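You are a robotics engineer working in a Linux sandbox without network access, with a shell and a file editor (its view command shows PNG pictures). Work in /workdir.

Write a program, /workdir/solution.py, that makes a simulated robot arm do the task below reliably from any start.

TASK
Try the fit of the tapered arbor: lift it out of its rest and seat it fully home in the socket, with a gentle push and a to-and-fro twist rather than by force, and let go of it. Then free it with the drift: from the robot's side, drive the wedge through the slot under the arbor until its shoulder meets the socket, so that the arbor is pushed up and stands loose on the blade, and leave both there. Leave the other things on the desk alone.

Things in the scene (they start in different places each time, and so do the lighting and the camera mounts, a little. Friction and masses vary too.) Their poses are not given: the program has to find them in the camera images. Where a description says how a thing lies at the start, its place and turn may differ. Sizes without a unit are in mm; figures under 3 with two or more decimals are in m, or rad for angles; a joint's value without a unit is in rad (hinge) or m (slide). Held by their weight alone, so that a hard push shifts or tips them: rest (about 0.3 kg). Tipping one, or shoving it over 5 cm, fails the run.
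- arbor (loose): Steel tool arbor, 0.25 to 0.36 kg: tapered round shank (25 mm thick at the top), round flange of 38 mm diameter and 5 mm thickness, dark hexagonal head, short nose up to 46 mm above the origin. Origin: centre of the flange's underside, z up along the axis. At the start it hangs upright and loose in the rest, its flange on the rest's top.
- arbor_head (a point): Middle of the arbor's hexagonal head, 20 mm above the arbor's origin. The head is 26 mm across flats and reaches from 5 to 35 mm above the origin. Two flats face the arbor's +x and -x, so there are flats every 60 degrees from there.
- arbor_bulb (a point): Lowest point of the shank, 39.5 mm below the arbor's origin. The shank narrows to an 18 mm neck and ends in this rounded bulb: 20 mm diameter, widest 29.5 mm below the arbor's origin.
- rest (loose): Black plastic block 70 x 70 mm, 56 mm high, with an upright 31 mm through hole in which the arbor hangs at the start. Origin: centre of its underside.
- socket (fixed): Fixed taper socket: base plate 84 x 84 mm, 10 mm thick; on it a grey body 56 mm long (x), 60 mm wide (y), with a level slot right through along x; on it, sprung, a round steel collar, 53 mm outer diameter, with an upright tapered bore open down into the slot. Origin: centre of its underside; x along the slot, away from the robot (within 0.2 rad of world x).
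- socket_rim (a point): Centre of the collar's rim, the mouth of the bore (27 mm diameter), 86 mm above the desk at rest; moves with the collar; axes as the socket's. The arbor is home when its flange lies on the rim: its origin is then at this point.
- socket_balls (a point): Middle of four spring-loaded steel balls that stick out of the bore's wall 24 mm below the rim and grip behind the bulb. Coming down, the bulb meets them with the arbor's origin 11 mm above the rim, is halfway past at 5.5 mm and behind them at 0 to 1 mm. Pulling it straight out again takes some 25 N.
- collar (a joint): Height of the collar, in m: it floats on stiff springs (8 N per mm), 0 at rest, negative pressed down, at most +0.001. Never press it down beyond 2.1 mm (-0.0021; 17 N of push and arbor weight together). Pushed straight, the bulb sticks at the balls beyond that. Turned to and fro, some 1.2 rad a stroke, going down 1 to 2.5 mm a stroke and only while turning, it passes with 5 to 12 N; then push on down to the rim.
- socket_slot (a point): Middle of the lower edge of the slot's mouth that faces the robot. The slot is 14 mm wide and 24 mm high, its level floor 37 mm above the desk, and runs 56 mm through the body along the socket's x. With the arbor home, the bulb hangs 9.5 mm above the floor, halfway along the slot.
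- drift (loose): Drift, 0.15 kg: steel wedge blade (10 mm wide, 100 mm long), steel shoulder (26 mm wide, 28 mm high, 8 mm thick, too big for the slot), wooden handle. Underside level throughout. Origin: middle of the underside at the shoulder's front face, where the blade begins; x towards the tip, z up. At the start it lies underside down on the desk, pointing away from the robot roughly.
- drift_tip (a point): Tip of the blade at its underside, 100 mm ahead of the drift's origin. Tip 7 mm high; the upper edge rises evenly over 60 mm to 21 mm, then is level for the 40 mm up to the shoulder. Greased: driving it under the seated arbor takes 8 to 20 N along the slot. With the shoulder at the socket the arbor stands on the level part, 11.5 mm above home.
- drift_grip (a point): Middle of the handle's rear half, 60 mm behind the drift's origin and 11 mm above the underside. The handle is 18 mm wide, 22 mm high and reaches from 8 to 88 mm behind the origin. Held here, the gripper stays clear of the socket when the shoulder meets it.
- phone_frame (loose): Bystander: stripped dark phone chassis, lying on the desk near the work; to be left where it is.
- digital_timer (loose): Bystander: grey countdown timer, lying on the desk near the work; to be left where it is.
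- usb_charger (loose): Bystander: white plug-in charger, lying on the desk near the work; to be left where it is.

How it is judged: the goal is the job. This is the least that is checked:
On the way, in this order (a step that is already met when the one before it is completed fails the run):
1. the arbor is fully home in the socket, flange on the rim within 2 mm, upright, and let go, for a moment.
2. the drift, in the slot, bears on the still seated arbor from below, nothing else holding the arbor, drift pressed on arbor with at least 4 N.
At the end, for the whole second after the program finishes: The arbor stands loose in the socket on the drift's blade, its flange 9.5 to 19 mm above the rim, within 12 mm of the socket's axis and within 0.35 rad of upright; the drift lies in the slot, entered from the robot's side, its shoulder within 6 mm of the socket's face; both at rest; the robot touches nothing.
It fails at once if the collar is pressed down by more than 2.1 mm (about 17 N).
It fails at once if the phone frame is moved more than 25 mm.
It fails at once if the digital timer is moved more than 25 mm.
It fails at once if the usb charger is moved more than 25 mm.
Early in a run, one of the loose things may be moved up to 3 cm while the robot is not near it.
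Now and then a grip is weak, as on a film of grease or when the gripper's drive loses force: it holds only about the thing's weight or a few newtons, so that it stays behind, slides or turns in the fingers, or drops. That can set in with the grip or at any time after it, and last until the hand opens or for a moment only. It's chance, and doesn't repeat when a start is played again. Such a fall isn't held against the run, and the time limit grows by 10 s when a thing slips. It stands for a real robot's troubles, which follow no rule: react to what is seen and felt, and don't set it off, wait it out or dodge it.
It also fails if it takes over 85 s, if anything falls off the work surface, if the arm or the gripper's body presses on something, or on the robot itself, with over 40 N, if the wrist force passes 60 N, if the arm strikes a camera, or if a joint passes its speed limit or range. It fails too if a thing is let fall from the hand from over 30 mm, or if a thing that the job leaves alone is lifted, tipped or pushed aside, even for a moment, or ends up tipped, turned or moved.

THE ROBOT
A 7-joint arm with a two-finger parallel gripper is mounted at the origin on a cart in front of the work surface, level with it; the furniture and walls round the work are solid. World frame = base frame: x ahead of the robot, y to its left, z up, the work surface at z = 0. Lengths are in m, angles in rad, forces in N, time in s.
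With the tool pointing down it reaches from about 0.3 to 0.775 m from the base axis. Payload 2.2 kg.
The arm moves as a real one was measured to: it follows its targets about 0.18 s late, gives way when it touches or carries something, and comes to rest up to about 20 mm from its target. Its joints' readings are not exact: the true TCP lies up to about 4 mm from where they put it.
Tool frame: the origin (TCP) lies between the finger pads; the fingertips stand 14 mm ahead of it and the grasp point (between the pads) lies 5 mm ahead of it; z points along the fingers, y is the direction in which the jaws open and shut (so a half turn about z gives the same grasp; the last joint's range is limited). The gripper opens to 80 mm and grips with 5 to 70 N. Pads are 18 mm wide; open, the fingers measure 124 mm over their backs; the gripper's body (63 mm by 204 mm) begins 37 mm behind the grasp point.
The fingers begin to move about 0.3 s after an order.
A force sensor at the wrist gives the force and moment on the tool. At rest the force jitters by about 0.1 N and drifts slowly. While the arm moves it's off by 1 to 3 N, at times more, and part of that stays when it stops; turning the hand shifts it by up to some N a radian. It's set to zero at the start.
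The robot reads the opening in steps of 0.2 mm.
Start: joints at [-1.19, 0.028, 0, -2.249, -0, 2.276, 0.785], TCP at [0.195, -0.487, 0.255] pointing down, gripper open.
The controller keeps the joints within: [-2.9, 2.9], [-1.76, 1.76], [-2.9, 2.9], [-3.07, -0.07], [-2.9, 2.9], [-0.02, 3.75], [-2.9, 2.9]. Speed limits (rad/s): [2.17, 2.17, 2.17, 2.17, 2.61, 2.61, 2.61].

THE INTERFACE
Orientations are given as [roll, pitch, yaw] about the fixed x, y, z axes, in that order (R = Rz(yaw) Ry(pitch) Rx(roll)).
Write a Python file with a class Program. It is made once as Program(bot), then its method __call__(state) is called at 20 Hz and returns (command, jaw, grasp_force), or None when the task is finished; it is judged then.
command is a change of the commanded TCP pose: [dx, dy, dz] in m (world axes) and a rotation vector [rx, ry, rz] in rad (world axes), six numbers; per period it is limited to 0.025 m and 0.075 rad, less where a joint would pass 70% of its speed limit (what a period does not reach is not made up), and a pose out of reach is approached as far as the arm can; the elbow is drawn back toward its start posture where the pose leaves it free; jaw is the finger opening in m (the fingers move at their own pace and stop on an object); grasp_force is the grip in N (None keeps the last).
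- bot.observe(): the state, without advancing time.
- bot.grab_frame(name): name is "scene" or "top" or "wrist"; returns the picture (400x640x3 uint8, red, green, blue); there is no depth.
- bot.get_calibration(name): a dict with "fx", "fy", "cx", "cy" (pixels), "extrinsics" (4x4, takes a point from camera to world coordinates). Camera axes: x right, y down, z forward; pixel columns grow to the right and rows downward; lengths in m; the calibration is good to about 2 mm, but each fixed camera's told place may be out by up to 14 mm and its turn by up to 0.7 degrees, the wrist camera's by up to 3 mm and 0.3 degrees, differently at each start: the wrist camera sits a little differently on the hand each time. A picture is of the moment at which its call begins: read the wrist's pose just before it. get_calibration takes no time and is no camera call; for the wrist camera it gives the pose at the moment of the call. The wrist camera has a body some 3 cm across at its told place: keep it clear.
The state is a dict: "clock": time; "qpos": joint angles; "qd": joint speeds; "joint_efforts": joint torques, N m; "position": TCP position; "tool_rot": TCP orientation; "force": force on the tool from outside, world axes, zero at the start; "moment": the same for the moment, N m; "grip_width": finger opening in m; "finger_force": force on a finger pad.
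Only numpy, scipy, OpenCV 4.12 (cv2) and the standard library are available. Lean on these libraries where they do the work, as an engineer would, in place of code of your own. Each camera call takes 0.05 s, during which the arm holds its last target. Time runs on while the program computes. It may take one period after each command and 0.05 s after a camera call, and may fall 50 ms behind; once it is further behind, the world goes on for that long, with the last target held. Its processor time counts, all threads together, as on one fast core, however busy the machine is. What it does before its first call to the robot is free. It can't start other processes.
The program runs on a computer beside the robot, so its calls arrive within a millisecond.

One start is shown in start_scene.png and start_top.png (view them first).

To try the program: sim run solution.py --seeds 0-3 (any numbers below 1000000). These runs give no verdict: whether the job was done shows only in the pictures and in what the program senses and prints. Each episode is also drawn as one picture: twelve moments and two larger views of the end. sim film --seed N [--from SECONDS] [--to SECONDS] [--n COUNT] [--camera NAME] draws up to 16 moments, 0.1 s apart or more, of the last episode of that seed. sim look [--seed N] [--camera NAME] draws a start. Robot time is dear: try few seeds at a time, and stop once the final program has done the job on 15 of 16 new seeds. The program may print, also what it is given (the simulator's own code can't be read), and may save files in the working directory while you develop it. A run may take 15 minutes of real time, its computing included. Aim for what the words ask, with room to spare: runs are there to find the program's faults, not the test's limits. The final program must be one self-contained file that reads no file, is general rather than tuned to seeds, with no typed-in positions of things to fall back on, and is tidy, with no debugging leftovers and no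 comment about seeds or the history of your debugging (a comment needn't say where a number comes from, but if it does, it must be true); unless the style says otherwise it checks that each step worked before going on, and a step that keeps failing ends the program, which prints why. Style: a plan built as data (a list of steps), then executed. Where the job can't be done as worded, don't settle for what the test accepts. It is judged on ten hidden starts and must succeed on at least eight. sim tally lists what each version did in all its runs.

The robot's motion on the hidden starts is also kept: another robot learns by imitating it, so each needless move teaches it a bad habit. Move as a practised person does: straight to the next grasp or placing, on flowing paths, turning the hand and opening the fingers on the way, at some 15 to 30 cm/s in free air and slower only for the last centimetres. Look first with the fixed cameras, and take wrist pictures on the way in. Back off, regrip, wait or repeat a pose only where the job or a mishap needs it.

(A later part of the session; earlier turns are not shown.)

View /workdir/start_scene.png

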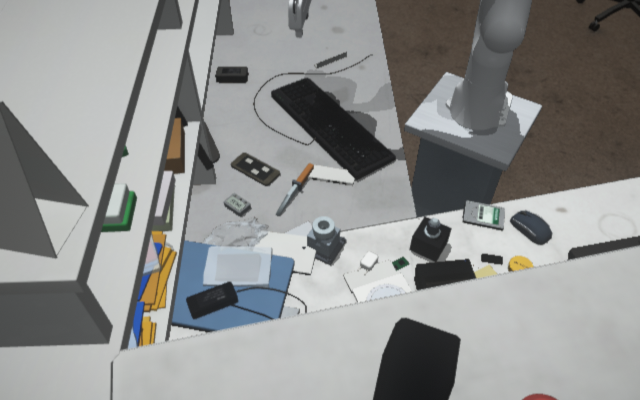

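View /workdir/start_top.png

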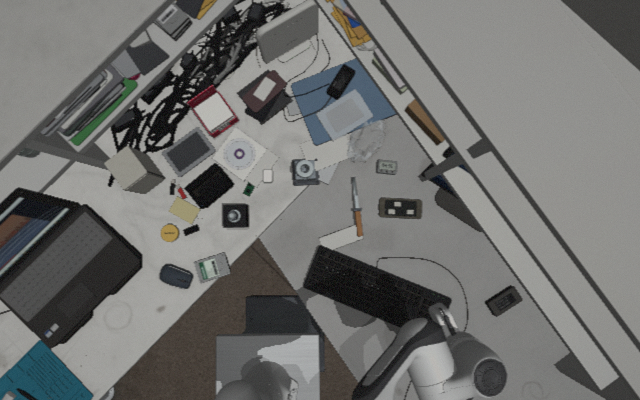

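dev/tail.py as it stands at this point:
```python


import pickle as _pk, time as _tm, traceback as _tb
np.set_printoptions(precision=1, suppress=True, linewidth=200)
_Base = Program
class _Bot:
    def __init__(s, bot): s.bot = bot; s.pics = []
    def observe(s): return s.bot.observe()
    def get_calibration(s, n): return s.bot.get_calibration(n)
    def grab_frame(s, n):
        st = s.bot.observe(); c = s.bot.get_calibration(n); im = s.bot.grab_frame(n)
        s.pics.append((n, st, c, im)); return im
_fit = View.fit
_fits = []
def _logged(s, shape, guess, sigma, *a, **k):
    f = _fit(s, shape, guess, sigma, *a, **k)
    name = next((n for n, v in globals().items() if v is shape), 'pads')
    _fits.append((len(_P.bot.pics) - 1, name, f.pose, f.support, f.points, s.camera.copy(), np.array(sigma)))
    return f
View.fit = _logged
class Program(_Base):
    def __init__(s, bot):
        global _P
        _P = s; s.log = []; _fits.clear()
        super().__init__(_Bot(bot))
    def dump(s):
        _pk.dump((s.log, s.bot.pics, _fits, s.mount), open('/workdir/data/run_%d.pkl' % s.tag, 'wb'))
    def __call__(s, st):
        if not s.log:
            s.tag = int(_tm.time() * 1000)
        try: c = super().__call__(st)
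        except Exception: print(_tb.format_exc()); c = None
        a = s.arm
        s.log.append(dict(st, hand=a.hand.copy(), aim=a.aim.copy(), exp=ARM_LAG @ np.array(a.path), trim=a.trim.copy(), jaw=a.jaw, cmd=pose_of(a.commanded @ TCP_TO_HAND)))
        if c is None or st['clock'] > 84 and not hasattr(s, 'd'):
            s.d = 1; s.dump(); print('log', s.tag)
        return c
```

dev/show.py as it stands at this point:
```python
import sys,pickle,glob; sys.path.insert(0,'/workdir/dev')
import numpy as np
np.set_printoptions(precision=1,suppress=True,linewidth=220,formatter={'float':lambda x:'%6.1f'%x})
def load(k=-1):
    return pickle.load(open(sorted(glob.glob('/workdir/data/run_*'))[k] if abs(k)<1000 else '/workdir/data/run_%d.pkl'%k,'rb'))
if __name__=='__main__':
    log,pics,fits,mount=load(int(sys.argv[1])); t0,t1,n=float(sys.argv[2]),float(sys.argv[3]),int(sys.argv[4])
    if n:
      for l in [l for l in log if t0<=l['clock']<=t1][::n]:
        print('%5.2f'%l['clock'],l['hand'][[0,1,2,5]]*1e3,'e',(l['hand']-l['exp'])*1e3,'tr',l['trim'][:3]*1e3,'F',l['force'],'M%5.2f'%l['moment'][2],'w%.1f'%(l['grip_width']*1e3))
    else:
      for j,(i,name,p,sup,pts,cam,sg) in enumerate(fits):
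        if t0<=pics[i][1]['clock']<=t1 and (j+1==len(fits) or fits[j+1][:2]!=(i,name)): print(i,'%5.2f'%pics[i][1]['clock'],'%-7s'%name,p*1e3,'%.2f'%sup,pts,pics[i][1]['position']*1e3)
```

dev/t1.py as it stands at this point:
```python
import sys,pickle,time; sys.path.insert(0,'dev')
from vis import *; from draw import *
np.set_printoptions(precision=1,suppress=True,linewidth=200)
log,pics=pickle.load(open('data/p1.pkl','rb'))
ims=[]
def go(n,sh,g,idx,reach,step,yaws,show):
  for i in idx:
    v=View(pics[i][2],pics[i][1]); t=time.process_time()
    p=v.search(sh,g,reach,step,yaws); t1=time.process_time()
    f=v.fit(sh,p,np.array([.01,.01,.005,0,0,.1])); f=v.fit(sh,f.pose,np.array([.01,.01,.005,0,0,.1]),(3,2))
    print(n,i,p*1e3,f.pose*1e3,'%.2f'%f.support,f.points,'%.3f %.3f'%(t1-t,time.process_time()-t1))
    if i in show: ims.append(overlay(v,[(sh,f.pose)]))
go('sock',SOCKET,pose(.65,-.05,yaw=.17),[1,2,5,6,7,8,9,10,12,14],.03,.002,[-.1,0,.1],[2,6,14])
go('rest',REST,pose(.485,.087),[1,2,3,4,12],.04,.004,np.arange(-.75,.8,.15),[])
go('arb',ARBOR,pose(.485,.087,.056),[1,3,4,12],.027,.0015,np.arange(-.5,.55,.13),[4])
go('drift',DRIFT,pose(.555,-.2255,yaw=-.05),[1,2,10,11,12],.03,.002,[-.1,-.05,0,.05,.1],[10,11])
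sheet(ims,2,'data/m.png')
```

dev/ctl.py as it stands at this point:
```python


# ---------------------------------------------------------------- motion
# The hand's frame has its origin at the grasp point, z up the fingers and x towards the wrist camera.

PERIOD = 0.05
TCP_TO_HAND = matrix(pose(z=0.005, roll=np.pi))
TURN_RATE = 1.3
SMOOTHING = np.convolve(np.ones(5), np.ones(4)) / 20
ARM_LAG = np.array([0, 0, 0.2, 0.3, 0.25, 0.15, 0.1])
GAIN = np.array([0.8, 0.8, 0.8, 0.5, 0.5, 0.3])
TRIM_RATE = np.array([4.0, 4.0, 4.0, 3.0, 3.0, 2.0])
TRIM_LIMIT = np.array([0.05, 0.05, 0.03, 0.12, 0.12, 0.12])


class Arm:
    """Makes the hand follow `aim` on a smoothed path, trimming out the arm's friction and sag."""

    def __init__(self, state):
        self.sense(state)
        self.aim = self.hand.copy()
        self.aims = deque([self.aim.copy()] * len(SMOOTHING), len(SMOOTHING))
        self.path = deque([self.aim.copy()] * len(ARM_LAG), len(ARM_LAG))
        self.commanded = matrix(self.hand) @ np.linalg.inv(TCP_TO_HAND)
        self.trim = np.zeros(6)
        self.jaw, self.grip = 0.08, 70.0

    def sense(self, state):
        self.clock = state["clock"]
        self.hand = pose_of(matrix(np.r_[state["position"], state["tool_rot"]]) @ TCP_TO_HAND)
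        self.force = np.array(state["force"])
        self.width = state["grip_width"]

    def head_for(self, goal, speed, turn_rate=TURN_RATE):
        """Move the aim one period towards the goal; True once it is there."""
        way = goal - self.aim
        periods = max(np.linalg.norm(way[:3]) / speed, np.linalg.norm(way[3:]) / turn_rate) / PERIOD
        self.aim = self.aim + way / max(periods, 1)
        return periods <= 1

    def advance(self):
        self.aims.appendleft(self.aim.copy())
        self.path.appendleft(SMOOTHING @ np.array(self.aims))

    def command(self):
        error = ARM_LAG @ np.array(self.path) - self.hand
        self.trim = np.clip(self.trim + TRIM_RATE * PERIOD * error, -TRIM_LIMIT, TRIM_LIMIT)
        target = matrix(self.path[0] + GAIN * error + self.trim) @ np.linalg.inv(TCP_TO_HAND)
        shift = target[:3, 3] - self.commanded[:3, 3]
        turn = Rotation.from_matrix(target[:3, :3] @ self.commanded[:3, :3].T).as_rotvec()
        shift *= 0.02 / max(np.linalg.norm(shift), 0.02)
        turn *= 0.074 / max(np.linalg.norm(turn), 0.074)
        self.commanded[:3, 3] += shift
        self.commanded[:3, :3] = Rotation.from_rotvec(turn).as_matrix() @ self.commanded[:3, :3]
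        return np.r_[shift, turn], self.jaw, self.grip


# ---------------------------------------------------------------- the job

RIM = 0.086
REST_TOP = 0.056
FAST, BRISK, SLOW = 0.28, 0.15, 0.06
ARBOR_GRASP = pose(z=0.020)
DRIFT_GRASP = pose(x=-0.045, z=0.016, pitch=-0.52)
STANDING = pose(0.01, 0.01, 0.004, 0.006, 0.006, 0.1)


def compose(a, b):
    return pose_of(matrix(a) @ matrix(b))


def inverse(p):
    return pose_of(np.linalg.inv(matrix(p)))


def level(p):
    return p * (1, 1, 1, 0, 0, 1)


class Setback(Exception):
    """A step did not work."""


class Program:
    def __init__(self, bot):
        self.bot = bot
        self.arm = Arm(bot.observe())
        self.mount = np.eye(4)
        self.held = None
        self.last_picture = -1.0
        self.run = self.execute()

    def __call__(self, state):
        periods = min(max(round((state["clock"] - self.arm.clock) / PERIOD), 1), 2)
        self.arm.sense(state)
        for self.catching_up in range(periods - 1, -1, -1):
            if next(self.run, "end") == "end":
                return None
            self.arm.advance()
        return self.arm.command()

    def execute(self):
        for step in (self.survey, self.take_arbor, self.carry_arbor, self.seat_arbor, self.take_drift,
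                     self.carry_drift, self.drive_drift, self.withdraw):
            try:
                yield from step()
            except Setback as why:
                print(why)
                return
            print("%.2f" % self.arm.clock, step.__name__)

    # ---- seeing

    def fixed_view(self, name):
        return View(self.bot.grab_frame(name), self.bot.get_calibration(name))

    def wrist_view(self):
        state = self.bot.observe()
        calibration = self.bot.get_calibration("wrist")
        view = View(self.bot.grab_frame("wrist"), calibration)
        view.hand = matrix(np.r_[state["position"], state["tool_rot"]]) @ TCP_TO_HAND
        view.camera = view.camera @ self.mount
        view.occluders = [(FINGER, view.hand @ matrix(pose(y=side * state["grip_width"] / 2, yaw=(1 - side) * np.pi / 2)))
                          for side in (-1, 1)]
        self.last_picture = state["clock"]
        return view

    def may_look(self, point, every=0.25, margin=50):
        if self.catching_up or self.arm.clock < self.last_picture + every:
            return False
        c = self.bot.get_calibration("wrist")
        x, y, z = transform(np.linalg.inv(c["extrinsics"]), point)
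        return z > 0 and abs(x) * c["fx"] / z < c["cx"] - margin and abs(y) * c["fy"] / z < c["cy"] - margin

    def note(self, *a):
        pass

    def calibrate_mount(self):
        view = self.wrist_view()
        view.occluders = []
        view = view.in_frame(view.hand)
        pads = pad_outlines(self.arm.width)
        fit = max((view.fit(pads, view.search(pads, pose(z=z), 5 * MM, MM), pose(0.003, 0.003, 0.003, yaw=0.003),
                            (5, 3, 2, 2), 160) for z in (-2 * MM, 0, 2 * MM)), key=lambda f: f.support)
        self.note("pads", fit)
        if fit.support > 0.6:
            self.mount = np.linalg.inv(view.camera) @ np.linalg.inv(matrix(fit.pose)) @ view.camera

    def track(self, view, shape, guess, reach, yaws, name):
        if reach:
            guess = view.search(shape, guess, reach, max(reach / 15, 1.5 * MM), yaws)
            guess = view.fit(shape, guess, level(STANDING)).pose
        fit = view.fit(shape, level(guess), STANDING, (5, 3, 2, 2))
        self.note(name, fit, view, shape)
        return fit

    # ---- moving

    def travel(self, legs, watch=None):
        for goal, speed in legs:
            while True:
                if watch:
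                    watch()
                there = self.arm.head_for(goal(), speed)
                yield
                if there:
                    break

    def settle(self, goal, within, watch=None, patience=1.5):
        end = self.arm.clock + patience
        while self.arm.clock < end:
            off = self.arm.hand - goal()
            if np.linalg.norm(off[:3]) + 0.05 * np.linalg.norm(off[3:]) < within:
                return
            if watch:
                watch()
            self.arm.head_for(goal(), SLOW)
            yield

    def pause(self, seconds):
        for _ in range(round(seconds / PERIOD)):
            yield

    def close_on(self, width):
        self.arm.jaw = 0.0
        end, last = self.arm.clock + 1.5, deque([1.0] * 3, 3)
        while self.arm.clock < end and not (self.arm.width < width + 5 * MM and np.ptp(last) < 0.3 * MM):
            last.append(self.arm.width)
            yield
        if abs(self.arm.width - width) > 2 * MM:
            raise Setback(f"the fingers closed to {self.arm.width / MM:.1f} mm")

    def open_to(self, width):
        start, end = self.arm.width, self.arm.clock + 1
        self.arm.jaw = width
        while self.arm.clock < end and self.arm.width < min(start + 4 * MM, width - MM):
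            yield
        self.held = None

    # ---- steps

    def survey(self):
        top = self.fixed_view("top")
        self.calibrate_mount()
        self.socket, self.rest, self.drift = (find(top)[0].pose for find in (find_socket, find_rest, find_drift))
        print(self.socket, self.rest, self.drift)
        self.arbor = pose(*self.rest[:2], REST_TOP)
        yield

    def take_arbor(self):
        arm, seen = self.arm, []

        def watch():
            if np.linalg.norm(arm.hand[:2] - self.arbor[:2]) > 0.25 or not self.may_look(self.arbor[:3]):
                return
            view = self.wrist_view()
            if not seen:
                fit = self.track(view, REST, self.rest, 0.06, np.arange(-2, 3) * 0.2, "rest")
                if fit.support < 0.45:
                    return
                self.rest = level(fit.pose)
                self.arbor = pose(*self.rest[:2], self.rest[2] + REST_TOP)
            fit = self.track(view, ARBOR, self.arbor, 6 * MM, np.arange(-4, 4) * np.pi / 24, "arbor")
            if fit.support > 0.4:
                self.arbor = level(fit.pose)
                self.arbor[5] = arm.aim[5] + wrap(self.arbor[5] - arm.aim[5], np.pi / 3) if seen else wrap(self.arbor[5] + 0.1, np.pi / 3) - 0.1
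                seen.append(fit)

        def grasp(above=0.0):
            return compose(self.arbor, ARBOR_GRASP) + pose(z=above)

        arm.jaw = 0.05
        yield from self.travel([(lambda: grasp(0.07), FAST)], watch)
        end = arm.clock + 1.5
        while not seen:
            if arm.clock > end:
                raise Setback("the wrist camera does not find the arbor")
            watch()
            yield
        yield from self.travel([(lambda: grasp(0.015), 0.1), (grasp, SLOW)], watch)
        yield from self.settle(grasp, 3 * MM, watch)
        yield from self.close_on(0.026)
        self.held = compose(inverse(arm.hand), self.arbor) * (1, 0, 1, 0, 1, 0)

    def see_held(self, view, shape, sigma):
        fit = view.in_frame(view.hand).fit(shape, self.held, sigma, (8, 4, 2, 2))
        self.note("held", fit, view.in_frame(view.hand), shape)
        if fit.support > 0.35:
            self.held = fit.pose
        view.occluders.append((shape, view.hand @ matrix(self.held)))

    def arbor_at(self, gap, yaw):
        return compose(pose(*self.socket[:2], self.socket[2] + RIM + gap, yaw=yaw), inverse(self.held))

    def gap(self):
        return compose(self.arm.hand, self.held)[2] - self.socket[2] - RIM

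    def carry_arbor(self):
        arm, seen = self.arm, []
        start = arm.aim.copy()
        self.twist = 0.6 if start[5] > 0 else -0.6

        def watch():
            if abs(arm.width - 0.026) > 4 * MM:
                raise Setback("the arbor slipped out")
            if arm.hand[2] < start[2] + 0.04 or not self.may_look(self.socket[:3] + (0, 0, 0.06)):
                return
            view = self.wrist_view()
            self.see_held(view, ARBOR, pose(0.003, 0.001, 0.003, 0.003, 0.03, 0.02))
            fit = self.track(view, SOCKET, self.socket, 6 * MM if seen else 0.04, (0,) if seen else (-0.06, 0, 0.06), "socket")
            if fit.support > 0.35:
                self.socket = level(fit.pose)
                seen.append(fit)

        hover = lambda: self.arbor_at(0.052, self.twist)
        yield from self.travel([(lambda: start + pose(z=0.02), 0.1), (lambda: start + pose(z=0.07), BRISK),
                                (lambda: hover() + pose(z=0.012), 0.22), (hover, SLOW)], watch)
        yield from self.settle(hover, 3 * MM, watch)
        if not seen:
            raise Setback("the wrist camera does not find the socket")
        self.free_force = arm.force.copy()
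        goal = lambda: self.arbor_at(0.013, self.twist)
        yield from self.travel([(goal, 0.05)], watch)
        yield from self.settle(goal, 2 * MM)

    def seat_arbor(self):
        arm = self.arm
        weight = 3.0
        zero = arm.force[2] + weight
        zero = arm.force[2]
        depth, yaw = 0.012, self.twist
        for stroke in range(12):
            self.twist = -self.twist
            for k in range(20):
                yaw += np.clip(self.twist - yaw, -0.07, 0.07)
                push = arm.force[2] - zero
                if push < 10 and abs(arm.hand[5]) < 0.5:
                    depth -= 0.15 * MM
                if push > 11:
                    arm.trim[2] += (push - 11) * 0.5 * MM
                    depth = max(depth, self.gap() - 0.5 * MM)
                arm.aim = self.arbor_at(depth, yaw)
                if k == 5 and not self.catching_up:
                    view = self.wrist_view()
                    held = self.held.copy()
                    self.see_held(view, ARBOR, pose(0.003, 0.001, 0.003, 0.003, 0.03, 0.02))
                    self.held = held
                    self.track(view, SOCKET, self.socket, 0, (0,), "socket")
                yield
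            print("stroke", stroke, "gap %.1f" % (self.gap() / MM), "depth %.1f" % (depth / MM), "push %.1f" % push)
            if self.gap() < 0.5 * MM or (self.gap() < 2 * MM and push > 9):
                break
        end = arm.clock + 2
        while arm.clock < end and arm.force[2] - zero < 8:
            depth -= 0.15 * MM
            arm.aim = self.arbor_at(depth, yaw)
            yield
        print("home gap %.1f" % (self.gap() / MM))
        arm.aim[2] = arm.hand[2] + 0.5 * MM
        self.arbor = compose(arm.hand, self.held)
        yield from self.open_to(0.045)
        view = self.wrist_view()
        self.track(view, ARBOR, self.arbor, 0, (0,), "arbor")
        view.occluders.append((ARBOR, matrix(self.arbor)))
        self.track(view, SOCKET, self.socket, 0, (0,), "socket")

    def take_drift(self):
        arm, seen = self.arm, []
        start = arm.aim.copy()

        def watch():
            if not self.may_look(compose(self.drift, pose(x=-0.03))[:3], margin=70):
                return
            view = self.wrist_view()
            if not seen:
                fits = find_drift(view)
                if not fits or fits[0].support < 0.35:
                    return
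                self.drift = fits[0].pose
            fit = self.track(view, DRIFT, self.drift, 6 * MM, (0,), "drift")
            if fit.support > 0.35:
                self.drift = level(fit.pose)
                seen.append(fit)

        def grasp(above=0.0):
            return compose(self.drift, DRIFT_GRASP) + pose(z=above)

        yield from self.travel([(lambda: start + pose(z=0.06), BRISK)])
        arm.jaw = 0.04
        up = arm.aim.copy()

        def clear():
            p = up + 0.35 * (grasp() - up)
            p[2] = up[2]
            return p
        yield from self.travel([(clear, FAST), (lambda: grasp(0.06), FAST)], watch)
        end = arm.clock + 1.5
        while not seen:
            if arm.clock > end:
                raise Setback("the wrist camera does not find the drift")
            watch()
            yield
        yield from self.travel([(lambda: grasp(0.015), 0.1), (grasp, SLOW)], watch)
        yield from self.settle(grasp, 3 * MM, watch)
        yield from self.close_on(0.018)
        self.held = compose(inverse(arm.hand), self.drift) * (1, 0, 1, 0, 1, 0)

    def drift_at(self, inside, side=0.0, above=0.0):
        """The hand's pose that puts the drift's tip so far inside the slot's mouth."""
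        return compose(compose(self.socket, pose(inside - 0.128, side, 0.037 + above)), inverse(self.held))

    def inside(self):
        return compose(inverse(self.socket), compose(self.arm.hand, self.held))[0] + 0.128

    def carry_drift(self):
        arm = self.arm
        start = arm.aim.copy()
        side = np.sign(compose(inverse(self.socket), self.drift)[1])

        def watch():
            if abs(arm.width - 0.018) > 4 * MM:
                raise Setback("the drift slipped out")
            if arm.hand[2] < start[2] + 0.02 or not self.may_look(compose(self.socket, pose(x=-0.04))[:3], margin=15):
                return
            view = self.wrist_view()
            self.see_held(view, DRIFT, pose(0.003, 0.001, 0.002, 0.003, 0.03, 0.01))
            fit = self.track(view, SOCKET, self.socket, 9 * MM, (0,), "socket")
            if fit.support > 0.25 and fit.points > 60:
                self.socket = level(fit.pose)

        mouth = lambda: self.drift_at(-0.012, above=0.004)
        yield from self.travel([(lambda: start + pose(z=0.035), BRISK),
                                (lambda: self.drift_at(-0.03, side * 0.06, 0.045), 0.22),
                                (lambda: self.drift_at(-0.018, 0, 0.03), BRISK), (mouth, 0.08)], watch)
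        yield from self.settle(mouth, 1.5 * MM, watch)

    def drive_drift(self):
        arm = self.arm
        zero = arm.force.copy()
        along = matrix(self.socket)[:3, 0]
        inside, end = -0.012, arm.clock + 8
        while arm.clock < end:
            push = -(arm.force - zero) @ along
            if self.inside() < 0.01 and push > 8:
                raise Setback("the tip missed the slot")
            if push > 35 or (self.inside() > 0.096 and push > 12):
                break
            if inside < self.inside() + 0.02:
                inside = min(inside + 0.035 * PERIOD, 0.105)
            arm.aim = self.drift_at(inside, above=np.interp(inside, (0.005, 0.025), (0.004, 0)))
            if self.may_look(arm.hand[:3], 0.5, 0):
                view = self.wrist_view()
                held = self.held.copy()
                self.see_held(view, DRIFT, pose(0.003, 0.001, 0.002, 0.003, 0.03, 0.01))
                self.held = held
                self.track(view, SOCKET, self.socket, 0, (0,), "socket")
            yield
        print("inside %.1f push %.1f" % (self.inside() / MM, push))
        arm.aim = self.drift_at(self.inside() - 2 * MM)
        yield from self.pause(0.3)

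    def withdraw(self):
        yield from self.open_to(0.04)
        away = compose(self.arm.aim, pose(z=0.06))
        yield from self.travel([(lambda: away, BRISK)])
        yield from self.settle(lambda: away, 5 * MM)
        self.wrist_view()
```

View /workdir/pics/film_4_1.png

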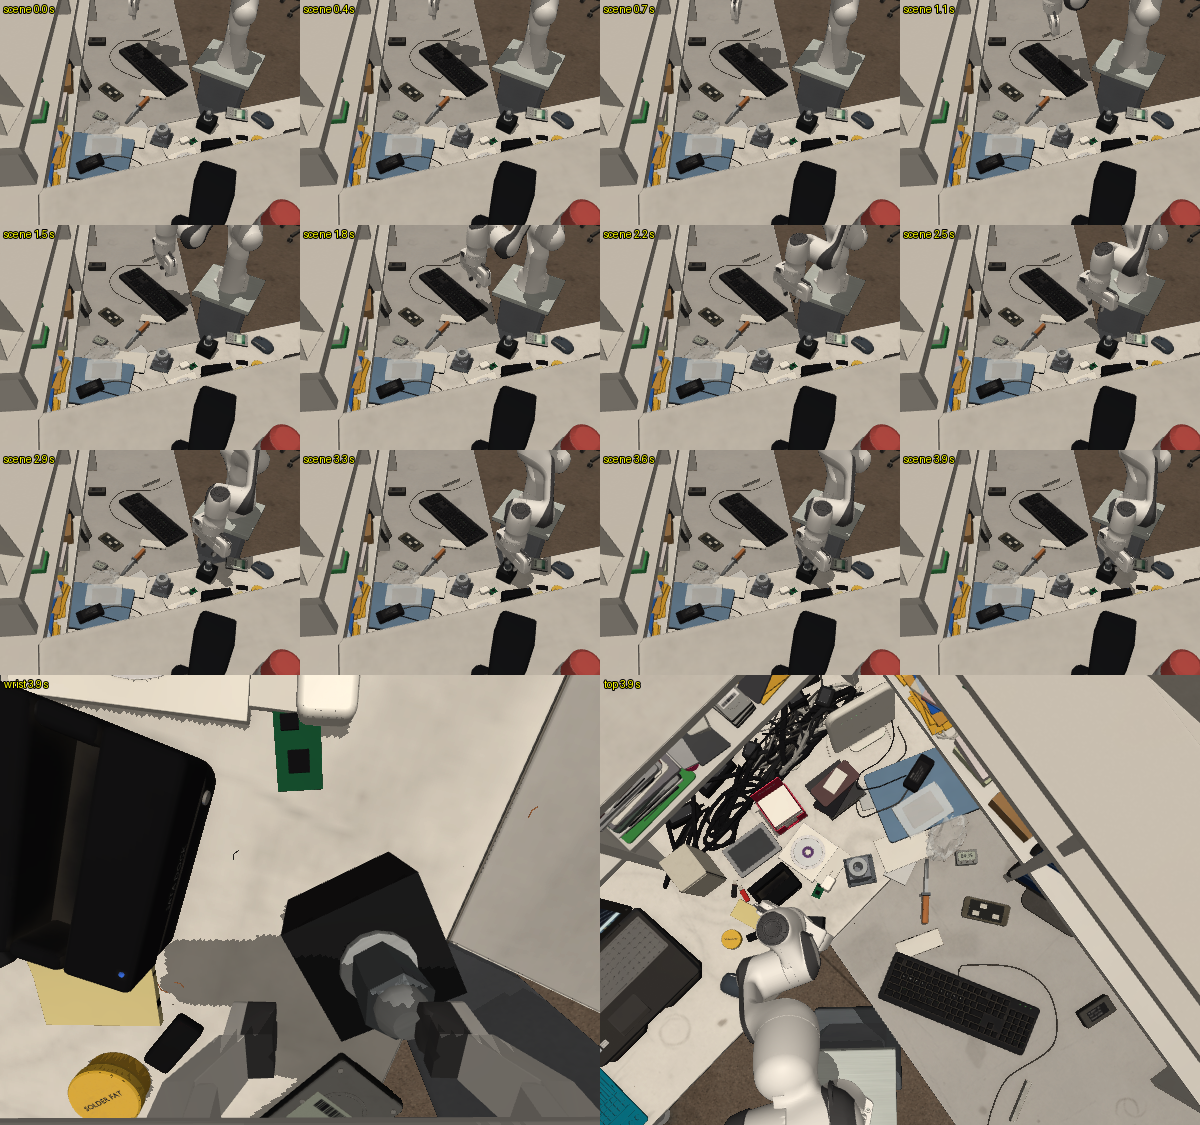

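```bash
cd /workdir; python3 - <<'E'
s=open('dev/tail.py').read()
a=s.index('    def dump(s):')
s=s[:a]+'''        s.f = open('/workdir/data/run_%d.pkl' % int(_tm.time() * 1000), 'wb'); s.np = s.nf = 0; print(s.f.name)
    def __call__(s, st):
        try: c = super().__call__(st)
        except Exception: print(_tb.format_exc()); c = None
        a = s.arm
        l = dict(st, hand=a.hand.copy(), aim=a.aim.copy(), exp=a.expected.copy(), trim=a.trim.copy(), jaw=a.jaw, cmd=pose_of(a.commanded @ TCP_TO_HAND))
        _pk.dump((l, s.bot.pics[s.np:], _fits[s.nf:], s.mount), s.f); s.f.flush(); s.np = len(s.bot.pics); s.nf = len(_fits)
        return c
'''
open('dev/tail.py','w').write(s)
s=open('dev/show.py').read()
a=s.index('    return pickle.load'); b=s.index("if __name__")
s=s[:a]+'''    f=open(sorted(glob.glob('/workdir/data/run_*'))[k] if abs(k)<1000 else '/workdir/data/run_%d.pkl'%k,'rb'); L,P,F=[],[],[]
    while True:
        try: l,p,ft,m=pickle.load(f)
        except Exception: return L,P,F,m
        L.append(l);P+=p;F+=ft
'''+s[b:]
open('dev/show.py','w').write(s)
E
cat > dev/ident.py <<'E'
import pickle,numpy as np
from scipy.optimize import least_squares
log,pics=pickle.load(open('data/p1.pkl','rb'))
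log=[l for l in log if l[0]['clock']<13.7]
t=np.array([l[0]['clock'] for l in log]);X=np.array([l[0]['position'] for l in log]);C=np.array([l[1] for l in log])
def sim(p,c,x0):
    w,z,d,f=p; h=.005; x=x0;v=0;o=[];T=np.arange(0,t[-1]+.01,h)
    u=np.interp(T-d,t,c)
    for k in range(len(T)):
        o.append(x); v+=h*(w*w*(u[k]-x-f*np.tanh(v/.02))-2*z*w*v); x+=h*v
    return np.interp(t,T,o)
for a in range(3):
    r=least_squares(lambda p:sim(p,C[:,a],X[0,a])-X[:,a],[10,.7,.03,.002],x_scale=[1,.1,.01,.001]);print(r.x,np.std(r.fun))
E
python3 dev/ident.py
```

```text
[7.49282721 0.65043804 0.01300871 0.01092132] 0.002505400462752942
[5.83319142e+00 5.27242294e-01 5.00002931e-03 3.33337297e-03] 0.002176389081248965
[ 3.73625921  0.81273171 -0.18500638 -0.00387282] 0.002708039409348892
```

```bash
cd /workdir; python3 - <<'E'
s=open('dev/ctl.py').read()
s=s.replace('''ARM_LAG = np.array([0, 0, 0.2, 0.3, 0.25, 0.15, 0.1])
GAIN = np.array([0.8, 0.8, 0.8, 0.5, 0.5, 0.3])
TRIM_RATE = np.array([4.0, 4.0, 4.0, 3.0, 3.0, 2.0])''','''ARM_LAG = np.array([0, 0, 0, 0.3, 0.7])
GAIN = np.array([0.7, 0.7, 0.7, 0.4, 0.4, 0.3])
DAMPING = np.array([0.1, 0.1, 0.1, 0, 0, 0])
TRIM_RATE = np.array([3.0, 3.0, 3.0, 2.5, 2.5, 2.0])''')
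s=s.replace('''        self.trim = np.zeros(6)
''','''        self.trim, self.error, self.expected = np.zeros(6), np.zeros(6), self.hand.copy()
''')
s=s.replace('''    def command(self):
        error = ARM_LAG @ np.array(self.path) - self.hand
        self.trim = np.clip(self.trim + TRIM_RATE * PERIOD * error, -TRIM_LIMIT, TRIM_LIMIT)
        target = matrix(self.path[0] + GAIN * error + self.trim) @ np.linalg.inv(TCP_TO_HAND)
''','''    def command(self, elapsed):
        self.expected = ARM_LAG @ np.array(self.path)
        error = self.expected - self.hand
        growth, self.error = (error - self.error) / elapsed, error
        pace = (self.path[3] - self.path[4]) / PERIOD
        calm = 1 / (1 + np.r_[[pace[:3] @ pace[:3] / 0.1 ** 2] * 3, (pace[3:] / 0.3) ** 2])
        self.trim = np.clip(self.trim + calm * TRIM_RATE * elapsed * error, -TRIM_LIMIT, TRIM_LIMIT)
        target = matrix(self.path[0] + GAIN * error + DAMPING * growth + self.trim) @ np.linalg.inv(TCP_TO_HAND)
''')
s=s.replace("return self.arm.command()","return self.arm.command(periods * PERIOD)")
s=s.replace('''                there = self.arm.head_for''','''                if np.linalg.norm(self.arm.force) > 14:
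                    raise Setback("bump")
                there = self.arm.head_for''')
s=s.replace("shift *= 0.02 / max(np.linalg.norm(shift), 0.02)","shift *= 0.0245 / max(np.linalg.norm(shift), 0.0245)")
s=s.replace("FAST, BRISK, SLOW = 0.28","FAST, BRISK, SLOW = 0.26")
open('dev/ctl.py','w').write(s)
E
cat dev/vis.py dev/ctl.py dev/tail.py > dev/dbg.py; sim run dev/dbg.py --seeds 1; python3 dev/show.py -1 0 99 0;  python3 dev/show.py -1 0 8 2
```

```text
seed 1: ran (27.79 s, 0.24 s of it while the program computed)
  peaks (forces smoothed over 0.04 s; joint_speed as a share of its limit): {'wrist_N': 14.37, 'joint_speed': 0.65}
  printed:
    /workdir/data/run_1799215191756.pkl
    [ 0.7 -0.   0.   0.   0.   0.2] [ 0.5  0.1  0.   0.   0.  -0. ] [ 0.6 -0.2  0.   0.   0.  -0.1]
    0.32 survey
    5.09 take_arbor
    8.49 carry_arbor
    stroke 0 gap 11.4 depth 10.5 push 1.3
    stroke 1 gap 9.4 depth 8.2 push 4.7
    stroke 2 gap 9.4 depth 6.0 push 3.4
    stroke 3 gap 7.1 depth 6.9 push 9.7
    stroke 4 gap 6.0 depth 4.7 push 6.7
    stroke 5 gap 3.0 depth 2.4 push 6.1
    stroke 6 gap -0.4 depth 0.2 push 5.3
    home gap -1.0
    17.34 seat_arbor
    22.49 take_drift
    25.64 carry_drift
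    the tip missed the slot
seed 1 drawn, picture: /workdir/pics/film_5_1.png
1 run
1  0.05 pads    [   1.3    1.9    2.2    0.0    0.0    0.6] 0.52 160 [ 194.6 -486.1  253.1]
1  0.05 SOCKET  [ 222.7 -439.5    0.0    0.0    0.0  143.3] 0.23 158 [ 194.6 -486.1  253.1]
1  0.05 REST    [ 449.4  497.9    0.0    0.0    0.0  281.6] 0.24 200 [ 194.6 -486.1  253.1]
1  0.05 DRIFT   [ 557.6 -226.7    0.0    0.0    0.0  -59.2] 0.66 281 [ 194.6 -486.1  253.1]
2  2.27 REST    [ 498.5   66.4   -2.7   -7.0    0.5  -82.0] 0.77 397 [ 383.0 -102.0  187.1]
2  2.27 ARBOR   [ 498.5   66.7   54.0   -1.9   -0.5 -570.4] 0.72 321 [ 383.0 -102.0  187.1]
3  2.54 ARBOR   [ 497.5   67.7   54.1   -2.3   -1.1 -564.3] 0.67 374 [ 405.5  -56.9  178.3]
4  2.79 ARBOR   [ 496.9   68.3   55.3   -3.7   -0.4 -560.7] 0.64 383 [ 429.4  -19.3  172.9]
5  3.04 ARBOR   [ 495.4   70.1   54.9   -1.1   -2.5 -564.5] 0.59 387 [ 468.5   43.5  159.4]
6  3.29 ARBOR   [ 494.9   70.9   55.5   -2.4   -1.8 -562.4] 0.61 376 [ 491.0   63.3  143.2]
7  3.54 ARBOR   [ 494.7   71.6   55.7   -2.3   -2.4 -568.8] 0.56 370 [ 490.2   67.5  115.8]
8  3.79 ARBOR   [ 494.5   72.2   55.8   -3.0   -2.7 -561.8] 0.56 371 [ 491.3   67.6   92.8]
9  4.09 ARBOR   [ 494.4   72.4   55.9   -2.6   -2.7 -564.6] 0.56 353 [ 492.2   70.8   78.6]
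10  6.49 ARBOR   [   0.9   -0.3  -17.7   -0.2  -24.4   -1.9] 0.39 270 [ 577.5    3.1  164.0]
10  6.49 SOCKET  [ 659.2  -71.8    0.8   -4.3    1.5  147.6] 0.56 211 [ 577.5    3.1  164.0]
11  6.74 ARBOR   [   0.8   -0.3  -18.0   -0.6  -30.4   -0.4] 0.40 294 [ 620.4  -27.4  175.0]
11  6.74 SOCKET  [ 659.7  -72.1   -0.1  -10.2   -0.8  148.6] 0.69 285 [ 620.4  -27.4  175.0]
12  6.99 ARBOR   [   0.9   -0.3  -17.8   -0.5  -25.8    2.2] 0.39 293 [ 652.8  -66.5  171.5]
12  6.99 SOCKET  [ 660.2  -70.4   -1.2   -1.7    0.9  142.4] 0.55 299 [ 652.8  -66.5  171.5]
13  7.24 ARBOR   [   1.0   -0.3  -17.6   -0.6  -25.7    4.1] 0.39 295 [ 661.2  -75.0  165.8]
13  7.24 SOCKET  [ 660.6  -71.6    0.0  -11.4    3.2  148.4] 0.56 290 [ 661.2  -75.0  165.8]
14  7.49 ARBOR   [   1.0   -0.3  -17.7   -0.7  -25.7    5.7] 0.36 294 [ 659.7  -69.5  157.0]
14  7.49 SOCKET  [ 660.5  -71.4   -0.1  -10.5    2.7  145.6] 0.53 290 [ 659.7  -69.5  157.0]
15  7.74 ARBOR   [   1.0   -0.3  -17.6   -0.8  -26.0    5.7] 0.37 296 [ 663.2  -71.4  158.5]
15  7.74 SOCKET  [ 660.4  -71.3    0.1  -11.4    3.6  146.4] 0.58 283 [ 663.2  -71.4  158.5]
16  7.99 ARBOR   [   1.0   -0.3  -17.7   -0.9  -26.3    5.4] 0.37 295 [ 662.2  -71.2  141.6]
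16  7.99 SOCKET  [ 660.6  -70.9    0.2  -11.2    3.2  148.0] 0.57 275 [ 662.2  -71.2  141.6]
17  8.74 ARBOR   [   1.1   -0.3  -17.6   -1.1  -26.9    4.6] 0.37 295 [ 661.0  -69.8  120.1]
17  8.74 SOCKET  [ 660.6  -70.3    0.2  -10.9    2.8  148.7] 0.54 264 [ 661.0  -69.8  120.1]
18  9.74 ARBOR   [   1.0   -0.2  -17.7   -1.0  -25.8    5.3] 0.37 295 [ 661.0  -70.9  119.7]
18  9.74 SOCKET  [ 660.9  -71.7   -0.5   -9.3    2.1  150.8] 0.39 262 [ 661.0  -70.9  119.7]
19 10.74 ARBOR   [   1.2   -0.3  -17.5   -1.0  -28.6    6.8] 0.37 295 [ 660.5  -69.4  118.4]
19 10.74 SOCKET  [ 660.2  -70.4    0.3  -10.8    5.0  148.7] 0.51 264 [ 660.5  -69.4  118.4]
20 11.74 ARBOR   [   1.1   -0.2  -17.6   -1.1  -28.8    6.5] 0.38 295 [ 660.8  -70.9  117.9]
20 11.74 SOCKET  [ 660.6  -71.8   -0.9   -8.8    2.8  151.9] 0.37 263 [ 660.8  -70.9  117.9]
21 12.74 ARBOR   [   1.0   -0.3  -17.6   -1.1  -25.9    7.3] 0.38 295 [ 660.6  -69.9  116.1]
21 12.74 SOCKET  [ 660.1  -70.5    0.0  -10.5    5.5  149.3] 0.53 257 [ 660.6  -69.9  116.1]
22 13.74 ARBOR   [   1.0   -0.2  -17.7   -1.0  -25.6    5.3] 0.39 295 [ 660.2  -71.1  114.2]
22 13.74 SOCKET  [ 660.6  -71.8   -0.8   -7.8    2.1  147.9] 0.33 251 [ 660.2  -71.1  114.2]
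23 14.74 ARBOR   [   1.0   -0.3  -17.6   -1.0  -26.8    5.7] 0.41 295 [ 660.1  -69.8  110.1]
23 14.74 SOCKET  [ 660.0  -70.3    0.1  -10.5    6.0  149.5] 0.54 252 [ 660.1  -69.8  110.1]
24 17.34 ARBOR   [ 661.1  -70.4   86.2   -5.5   -0.2  614.3] 0.46 323 [ 658.8  -72.4  105.3]
24 17.34 SOCKET  [ 660.9  -71.7   -0.6   -8.2    2.5  150.5] 0.37 250 [ 658.8  -72.4  105.3]
28 19.14 DRIFT   [ 593.2 -256.7   -1.3    0.2   -3.0  -74.0] 0.61 355 [ 518.8 -208.3   87.6]
29 19.39 DRIFT   [ 593.7 -255.9   -0.5    0.3   -3.5  -74.3] 0.70 362 [ 517.2 -218.1   89.0]
30 19.64 DRIFT   [ 593.9 -256.2   -0.6    0.2   -3.0  -75.1] 0.66 358 [ 515.0 -219.5   77.8]
31 19.89 DRIFT   [ 594.3 -255.6   -0.8    1.4   -4.0  -75.0] 0.69 379 [ 528.4 -237.1   61.7]
32 20.14 DRIFT   [ 594.3 -255.9   -1.2    4.4   -2.9  -75.9] 0.70 359 [ 540.9 -241.9   38.6]
33 20.39 DRIFT   [ 594.2 -255.2    0.1    3.3   -2.2  -75.4] 0.70 340 [ 549.0 -254.2   28.4]
34 20.64 DRIFT   [ 594.1 -255.6   -1.0    4.9   -3.0  -75.8] 0.66 318 [ 548.9 -248.4   16.9]
35 20.89 DRIFT   [ 594.1 -255.1    0.2    3.7   -3.0  -75.3] 0.69 322 [ 549.9 -253.9   17.8]
36 21.14 DRIFT   [ 594.1 -255.1   -0.4    5.9   -2.2  -75.8] 0.67 327 [ 551.4 -253.0   18.4]
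37 21.39 DRIFT   [ 594.0 -254.9    0.1    4.5   -3.1  -74.7] 0.72 324 [ 550.3 -253.3   17.6]
38 21.64 DRIFT   [ 594.0 -254.9    0.0    4.2   -3.2  -74.9] 0.73 319 [ 547.7 -252.3   17.8]
39 23.04 DRIFT   [  31.4   -0.5  -36.1    1.1  506.6   -6.7] 0.65 302 [ 548.1 -249.8   46.7]
39 23.04 SOCKET  [ 665.3  -66.9    4.2   -0.0   -0.5  168.0] 0.45 63 [ 548.1 -249.8   46.7]
40 23.29 DRIFT   [  31.4   -0.5  -36.2    2.3  507.1   -6.5] 0.72 283 [ 524.9 -222.5   72.8]
40 23.29 SOCKET  [ 666.0  -64.8    1.2    1.7   -0.3  164.8] 0.40 173 [ 524.9 -222.5   72.8]
41 23.54 DRIFT   [  31.3   -0.5  -36.3    3.3  508.0   -6.7] 0.78 283 [ 492.1 -180.5   94.0]
41 23.54 SOCKET  [ 664.3  -66.1    2.5    2.6    0.9  159.2] 0.39 149 [ 492.1 -180.5   94.0]
42 23.79 DRIFT   [  31.2   -0.5  -36.4    3.6  508.5   -7.0] 0.75 283 [ 468.3 -143.8  102.7]
42 23.79 SOCKET  [ 662.3  -65.9    2.0    0.3   -0.1  171.2] 0.44 86 [ 468.3 -143.8  102.7]
43 24.04 DRIFT   [  31.2   -0.5  -36.4    4.3  509.6   -6.7] 0.71 284 [ 474.2 -103.6   96.7]
43 24.04 SOCKET  [ 661.9  -65.8    2.0    0.5    0.0  159.3] 0.43 98 [ 474.2 -103.6   96.7]
44 24.29 DRIFT   [  31.2   -0.6  -36.4    4.9  508.4   -6.4] 0.74 284 [ 464.4  -96.9   85.4]
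44 24.29 SOCKET  [ 661.5  -64.9    1.7   -0.4   -0.1  177.2] 0.53 55 [ 464.4  -96.9   85.4]
45 24.54 DRIFT   [  31.3   -0.5  -36.3    5.6  509.4   -6.7] 0.74 282 [ 473.0  -91.8   68.2]
45 24.54 SOCKET  [ 661.4  -65.5    2.6   -0.0    0.1  150.6] 0.52 49 [ 473.0  -91.8   68.2]
46 24.79 DRIFT   [  31.3   -0.5  -36.3    6.2  507.8   -6.4] 0.75 282 [ 470.9  -97.6   63.4]
46 24.79 SOCKET  [ 661.2  -64.9    2.0   -0.1    0.0  181.1] 0.55 48 [ 470.9  -97.6   63.4]
47 25.04 DRIFT   [  31.3   -0.5  -36.3    6.8  507.7   -6.4] 0.75 282 [ 476.3  -92.9   65.1]
47 25.04 SOCKET  [ 661.9  -65.4    1.7   -0.2    0.1  154.8] 0.58 55 [ 476.3  -92.9   65.1]
48 25.29 DRIFT   [  31.3   -0.5  -36.4    7.1  508.7   -6.5] 0.74 283 [ 474.5  -97.4   63.4]
48 25.29 SOCKET  [ 660.9  -64.8    1.9   -0.3   -0.0  180.5] 0.50 51 [ 474.5  -97.4   63.4]
49 25.54 DRIFT   [  31.2   -0.5  -36.4    7.5  509.7   -6.8] 0.73 282 [ 476.8  -94.1   64.4]
49 25.54 SOCKET  [ 662.0  -65.4    1.6   -0.0    0.1  147.1] 0.52 55 [ 476.8  -94.1   64.4]
50 26.04 DRIFT   [  31.2   -0.5  -36.5    7.7  509.7   -6.7] 0.73 284 [ 479.9  -95.1   64.9]
50 26.04 SOCKET  [ 661.9  -65.2    1.7   -0.1    0.1  151.2] 0.54 58 [ 479.9  -95.1   64.9]
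 0.00 [ 194.6 -486.0  248.1 -1190.0] e [   0.0   -0.0    0.0    0.0    0.0    0.0] tr [  -0.0    0.0    0.0] F [   0.0    0.0    0.0] M 0.00 w80.6
 0.37 [ 194.6 -486.0  248.1 -1190.0] e [  -0.0   -0.0    0.0   -0.0   -0.0   -0.0] tr [  -0.0    0.0   -0.0] F [   0.1   -0.1   -0.0] M-0.00 w80.6
 0.47 [ 194.6 -485.9  248.0 -1189.9] e [  -0.6   -0.9    0.0    0.0    0.4   -2.1] tr [   0.1    0.1   -0.0] F [  -0.1   -0.1    0.4] M-0.00 w80.6
 0.57 [ 195.9 -483.5  246.1 -1185.9] e [  -2.5   -4.9   -0.7    0.0    4.6  -11.3] tr [   0.4    0.6    0.0] F [  -0.3   -0.5    1.1] M-0.01 w80.6
 0.67 [ 202.7 -474.9  241.4 -1167.4] e [  -3.2  -11.2   -2.8    0.2   11.0  -23.8] tr [   0.6    1.2    0.2] F [  -1.2   -1.3   -0.7] M-0.01 w77.9
 0.77 [ 216.3 -456.1  236.0 -1128.1] e [  -0.4  -13.6   -4.4    0.1   15.6  -28.3] tr [   0.6    1.8    0.3] F [   0.3   -0.4   -0.9] M 0.00 w69.2
 0.87 [ 231.6 -430.0  232.6 -1076.3] e [   3.4  -10.4   -3.7   -1.9   15.7  -24.0] tr [   0.5    2.2    0.5] F [   0.9    0.7   -1.1] M 0.00 w59.2
 0.97 [ 242.9 -404.5  231.0 -1027.5] e [   3.1   -7.9   -1.3   -5.7    9.6  -22.6] tr [   0.4    2.5    0.6] F [   1.9    1.4   -0.1] M 0.02 w51.5
 1.07 [ 250.9 -382.8  227.9 -980.7] e [  -0.5   -9.1   -0.2   -8.3    1.8  -23.3] tr [   0.4    2.9    0.6] F [  -0.6    0.5    0.5] M 0.02 w50.2
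 1.17 [ 262.1 -360.2  222.4 -935.1] e [  -0.9   -9.4   -1.7   -5.4   -0.4  -25.1] tr [   0.4    3.2    0.6] F [  -0.8   -0.1   -1.1] M 0.02 w49.9
 1.27 [ 276.6 -334.6  217.0 -885.2] e [   2.0   -6.6   -3.0   -1.5    3.4  -22.7] tr [   0.3    3.5    0.7] F [   1.6    1.7   -0.2] M 0.02 w49.9
 1.37 [ 288.8 -310.2  213.8 -834.2] e [   2.6   -5.2   -2.1   -0.5    6.3  -19.2] tr [   0.2    3.7    0.8] F [   2.4    2.2    0.8] M 0.03 w49.9
 1.47 [ 297.8 -289.0  211.4 -786.4] e [  -0.0   -6.9   -0.5   -0.7    3.6  -18.9] tr [   0.2    4.0    0.9] F [   1.3    1.8   -0.6] M 0.03 w49.9
 1.57 [ 308.6 -266.5  207.2 -738.2] e [  -0.8   -7.3   -0.6    0.5   -1.1  -18.1] tr [   0.2    4.2    0.9] F [   0.6    1.6   -0.3] M 0.02 w49.9
 1.67 [ 321.8 -240.8  202.0 -680.5] e [   0.9   -4.5   -1.7    2.7   -2.1   -7.9] tr [   0.2    4.5    0.9] F [   0.4    3.0   -0.4] M 0.04 w49.9
 1.77 [ 333.1 -216.6  197.9 -623.2] e [   0.6   -3.2   -1.7    3.3    0.0    1.9] tr [   0.2    4.6    1.0] F [   0.9    3.0   -0.1] M 0.04 w49.9
 1.87 [ 342.6 -196.0  195.1 -571.7] e [  -1.6   -5.5   -0.5    2.6   -0.1    6.0] tr [   0.2    4.8    1.0] F [   1.1    2.1    2.1] M 0.04 w49.9
 1.97 [ 353.1 -174.3  192.8 -522.6] e [  -2.6   -6.7    1.3    1.2   -4.8    7.6] tr [   0.3    5.0    1.0] F [   1.3    2.8    0.4] M 0.05 w49.9
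 2.07 [ 364.7 -148.8  190.6 -474.7] e [  -2.6   -4.1    3.2   -2.8  -10.6    8.0] tr [   0.4    5.2    0.9] F [   1.5    2.7   -0.0] M 0.04 w49.9
 2.17 [ 375.2 -123.7  187.3 -426.2] e [  -3.7   -2.0    4.0   -6.3  -14.1    9.0] tr [   0.6    5.3    0.7] F [   2.6    4.1   -0.4] M 0.06 w49.9
 2.27 [ 383.1 -102.0  182.1 -380.3] e [  -7.5   -3.2    2.8   -6.0  -14.5    7.5] tr [   0.8    5.4    0.6] F [   2.2    3.1    0.6] M 0.05 w49.9
 2.49 [ 402.2  -61.5  173.9 -308.2] e [  -5.7    2.9    0.8    5.1   -6.1    9.3] tr [   1.0    5.0    0.6] F [   1.8    4.2   -0.3] M 0.05 w49.9
 2.64 [ 413.3  -47.2  172.3 -281.6] e [ -13.3  -16.3    5.5    4.8   -5.1    2.2] tr [   1.7    5.7    0.4] F [   1.9    2.5    0.8] M 0.05 w49.9
 2.74 [ 423.0  -30.9  169.9 -281.8] e [ -17.6  -21.2    7.6   -0.7   -6.5   31.7] tr [   2.4    6.5    0.1] F [   0.6    1.2    1.6] M 0.08 w49.9
 2.89 [ 445.9    9.2  163.2 -339.9] e [ -17.5  -11.9    8.2  -14.5  -13.8   69.4] tr [   3.4    7.4   -0.4] F [   1.4    4.5    0.6] M 0.03 w49.9
 2.99 [ 461.6   34.7  157.4 -381.6] e [ -16.4   -6.3    7.0   -8.6  -11.2   93.8] tr [   4.1    7.7   -0.7] F [   1.0    4.5   -0.3] M 0.10 w49.9
 3.14 [ 481.0   54.7  148.4 -478.7] e [ -12.0   -7.7    5.5    8.5    1.1   64.7] tr [   6.2    8.9   -1.6] F [   2.2    3.3    0.2] M 0.04 w49.9
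 3.24 [ 489.0   61.1  142.1 -512.6] e [  -7.4   -6.4    6.6   12.5    9.3   46.0] tr [   7.6   10.0   -2.7] F [   2.5    2.7   -0.5] M 0.03 w49.9
 3.39 [ 491.1   66.9  127.1 -536.9] e [  -5.5   -1.7    5.8    4.3    7.1   24.5] tr [   8.9   10.7   -4.1] F [   1.7    2.1   -0.0] M 0.04 w49.9
 3.49 [ 490.1   68.2  115.9 -542.9] e [  -6.1   -0.8    4.6    1.6    8.6   19.2] tr [   9.8   10.8   -4.8] F [   1.6    2.6   -0.8] M 0.04 w49.9
 3.64 [ 490.9   65.7  100.6 -549.6] e [  -4.6   -4.3    3.6    1.7    5.3   13.0] tr [  11.0   11.7   -5.8] F [   2.1    1.6   -1.1] M 0.04 w49.9
 3.74 [ 491.2   66.3   91.8 -553.1] e [  -3.9   -4.4    2.9    1.9    6.2    9.8] tr [  11.8   12.5   -6.3] F [   2.2    1.9   -0.2] M 0.06 w49.9
 3.89 [ 490.8   71.1   80.3 -558.0] e [  -4.0   -0.2    0.2    1.4    5.5    7.4] tr [  13.2   12.9   -6.6] F [   1.2    2.3   -0.1] M 0.04 w49.9
 3.99 [ 490.7   72.8   75.2 -559.2] e [  -4.1    1.2   -1.7    0.9    6.9    7.9] tr [  14.4   12.6   -6.3] F [   0.8    2.8   -0.6] M 0.03 w49.9
 4.09 [ 492.2   70.8   73.6 -562.5] e [  -2.5   -1.1   -2.2   -0.8    5.5    3.7] tr [  15.3   12.7   -5.6] F [   1.5    2.5   -0.9] M 0.05 w49.9
 4.24 [ 494.9   69.2   74.5 -564.1] e [   0.4   -3.0   -1.3   -1.9   -0.4   -1.4] tr [  15.3   14.1   -5.0] F [   1.7    1.8   -0.1] M 0.05 w49.9
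 4.34 [ 494.8   71.4   74.4 -558.6] e [   0.3   -0.8   -1.4   -3.0   -2.0    3.7] tr [  15.2   14.6   -4.6] F [   1.4    2.2    0.1] M 0.05 w49.9
 4.44 [ 494.4   73.3   74.2 -553.8] e [   0.0    0.9   -1.7   -4.7   -3.0    9.6] tr [  15.1   14.4   -4.1] F [   1.2    2.5   -0.2] M 0.03 w49.9
 4.54 [ 494.5   72.2   73.9 -555.8] e [   0.2   -0.2   -2.0   -6.0   -4.1    8.5] tr [  15.1   14.3   -3.5] F [   1.6    2.3   -0.1] M 0.04 w49.9
 4.64 [ 494.8   70.6   73.7 -563.2] e [   0.5   -1.8   -2.2   -5.7   -4.0    1.5] tr [  15.0   14.8   -2.9] F [   1.7    1.6    0.1] M 0.05 w49.9
 4.74 [ 494.8   71.5   73.6 -568.2] e [   0.5   -0.9   -2.3   -4.2   -2.9   -3.5] tr [  14.8   15.2   -2.2] F [   1.8    2.0   -0.1] M 0.03 w43.8
 4.84 [ 494.6   73.6   73.5 -570.9] e [   0.3    1.1   -2.4   -3.0   -1.5   -6.3] tr [  14.8   15.0   -1.5] F [   1.7    2.5    0.2] M 0.04 w34.3
 4.94 [ 494.7   73.7   73.5 -575.5] e [   0.3    1.2   -2.5   -2.8   -0.9  -10.9] tr [  14.7   14.5   -0.7] F [   1.1    3.6    1.3] M 0.06 w25.7
 5.04 [ 494.8   73.6   73.5 -579.2] e [   0.4    1.1   -2.5   -2.2   -0.2  -14.5] tr [  14.5   14.2   -0.0] F [   1.1    2.5    0.7] M 0.04 w25.4
 5.14 [ 494.8   73.6   73.5 -579.0] e [   0.4    1.1   -2.5   -2.3    0.0  -14.4] tr [  14.4   13.9    0.7] F [   1.4    2.3    0.2] M 0.04 w25.4
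 5.24 [ 494.8   73.5   73.5 -577.3] e [   0.5    1.1   -2.5   -2.0    0.7  -12.7] tr [  14.3   13.5    1.5] F [   1.0    2.7   -0.5] M 0.03 w25.4
 5.34 [ 494.9   73.4   73.6 -575.0] e [   0.5    0.9   -3.8   -1.1    1.7  -10.4] tr [  14.1   13.2    2.4] F [   1.4    2.2   -2.6] M 0.05 w25.4
 5.44 [ 495.6   72.8   74.9 -573.3] e [   1.3    0.4   -7.1    1.8    1.4   -8.6] tr [  13.9   13.1    3.7] F [   1.2    1.9   -3.4] M 0.04 w25.4
 5.54 [ 497.7   72.5   80.6 -572.4] e [   3.4    0.0  -10.2    7.9   -1.9   -7.7] tr [  13.5   13.1    5.2] F [   1.1    2.2   -4.1] M 0.04 w25.4
 5.64 [ 498.4   72.1   92.0 -571.6] e [   4.0   -0.4  -11.0    5.4   -0.2   -6.9] tr [  13.1   13.1    6.4] F [   1.5    2.2   -4.4] M 0.04 w25.4
 5.74 [ 499.3   72.0  109.0 -570.4] e [   5.0   -0.4   -8.0    2.6   -2.3   -5.7] tr [  12.6   13.2    7.3] F [   1.4    2.6   -3.0] M 0.03 w25.4
 5.84 [ 500.2   72.3  126.9 -568.8] e [   5.0    0.5   -3.9    1.4   -7.3   -4.0] tr [  12.1   13.2    7.8] F [   1.7    2.6   -1.8] M 0.05 w25.4
 5.94 [ 501.0   70.7  140.5 -567.4] e [   1.0    2.6   -1.0    1.6  -12.0   -1.5] tr [  11.8   12.9    8.0] F [   0.8    3.2   -1.8] M 0.05 w25.4
 6.04 [ 504.6   63.9  148.1 -566.9] e [  -6.7    4.6    0.7    0.4  -14.2    1.6] tr [  12.1   12.6    8.0] F [   0.1    2.8   -1.9] M 0.05 w25.4
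 6.14 [ 516.4   51.7  154.4 -568.9] e [ -10.9    4.6    3.9   -2.1  -15.1    3.1] tr [  12.7   12.4    7.8] F [   0.2    3.3   -2.5] M 0.04 w25.4
 6.24 [ 535.5   37.0  160.1 -573.9] e [  -9.1    3.3    7.2   -2.2  -15.5    2.0] tr [  13.2   12.2    7.5] F [   1.2    3.0   -1.0] M 0.05 w25.4
 6.34 [ 554.6   22.5  161.3 -580.1] e [  -7.2    2.2    6.1   -0.5  -13.6   -0.2] tr [  13.6   12.1    7.1] F [   1.3    1.7   -2.6] M 0.04 w25.4
 6.44 [ 570.0    9.4  159.2 -585.0] e [  -9.2    2.4    1.6   -1.4   -7.7   -1.3] tr [  14.0   11.9    7.0] F [   1.8    2.3   -3.2] M 0.05 w25.4
 6.59 [ 595.2   -9.7  162.8 -590.5] e [  -9.9    3.4    1.6   -5.8   -0.0   -0.9] tr [  14.8   11.7    6.9] F [   1.7    1.6   -3.1] M 0.05 w25.4
 6.69 [ 612.2  -21.2  168.1 -594.1] e [ -10.0    5.6    4.6   -4.7   -1.7   -0.8] tr [  15.3   11.4    6.7] F [   0.4    1.7   -1.5] M 0.05 w25.4
 6.84 [ 636.5  -43.4  171.0 -597.3] e [  -7.6    5.8    4.5   -2.5   -6.5   -0.2] tr [  16.0   10.9    6.3] F [   2.2    2.9   -3.4] M 0.05 w25.4
 6.94 [ 648.7  -59.7  168.3 -600.6] e [  -4.9    2.6    1.3   -2.2   -8.7   -2.6] tr [  16.6   10.5    6.0] F [   1.9    2.0   -2.2] M 0.06 w25.4
 7.09 [ 658.0  -74.9  163.8 -604.2] e [  -0.9   -4.0    1.0   -2.7    1.2   -5.6] tr [  17.2   11.5    5.8] F [   1.8    0.8   -3.1] M 0.04 w25.4
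 7.19 [ 660.9  -76.2  162.2 -604.7] e [   1.4   -4.8    3.4   -1.8    3.9   -5.4] tr [  16.9   12.8    5.0] F [   1.7    1.4   -2.6] M 0.03 w25.4
 7.34 [ 660.3  -71.3  156.5 -598.7] e [   0.5   -0.6    1.2   -4.5   12.3    2.3] tr [  16.6   13.5    4.2] F [   1.3    2.1   -2.6] M 0.04 w25.4
 7.44 [ 659.5  -69.3  152.6 -596.1] e [  -0.5    0.9   -2.1   -6.9   18.9    5.9] tr [  16.7   13.3    4.6] F [   1.1    2.8   -3.4] M 0.04 w25.4
 7.59 [ 660.9  -70.6  153.1 -597.5] e [   0.7   -0.1   -0.4   -5.3   14.6    5.7] tr [  16.6   13.2    5.1] F [   1.5    1.9   -2.9] M 0.04 w25.4
 7.69 [ 662.4  -71.3  154.1 -598.2] e [   2.2   -0.4    3.4   -2.7    9.2    5.6] tr [  16.1   13.3    4.5] F [   1.4    1.6   -2.5] M 0.04 w25.4
 7.84 [ 663.5  -71.2  148.6 -598.6] e [   3.2   -0.2    4.9    2.1    2.3    5.6] tr [  14.9   13.4    2.7] F [   1.2    2.6   -1.9] M 0.03 w25.4
 7.94 [ 662.6  -71.0  140.6 -598.9] e [   2.4   -0.1    1.9    2.4    2.9    5.6] tr [  14.3   13.4    2.0] F [   2.0    1.7   -2.0] M 0.05 w25.4
```

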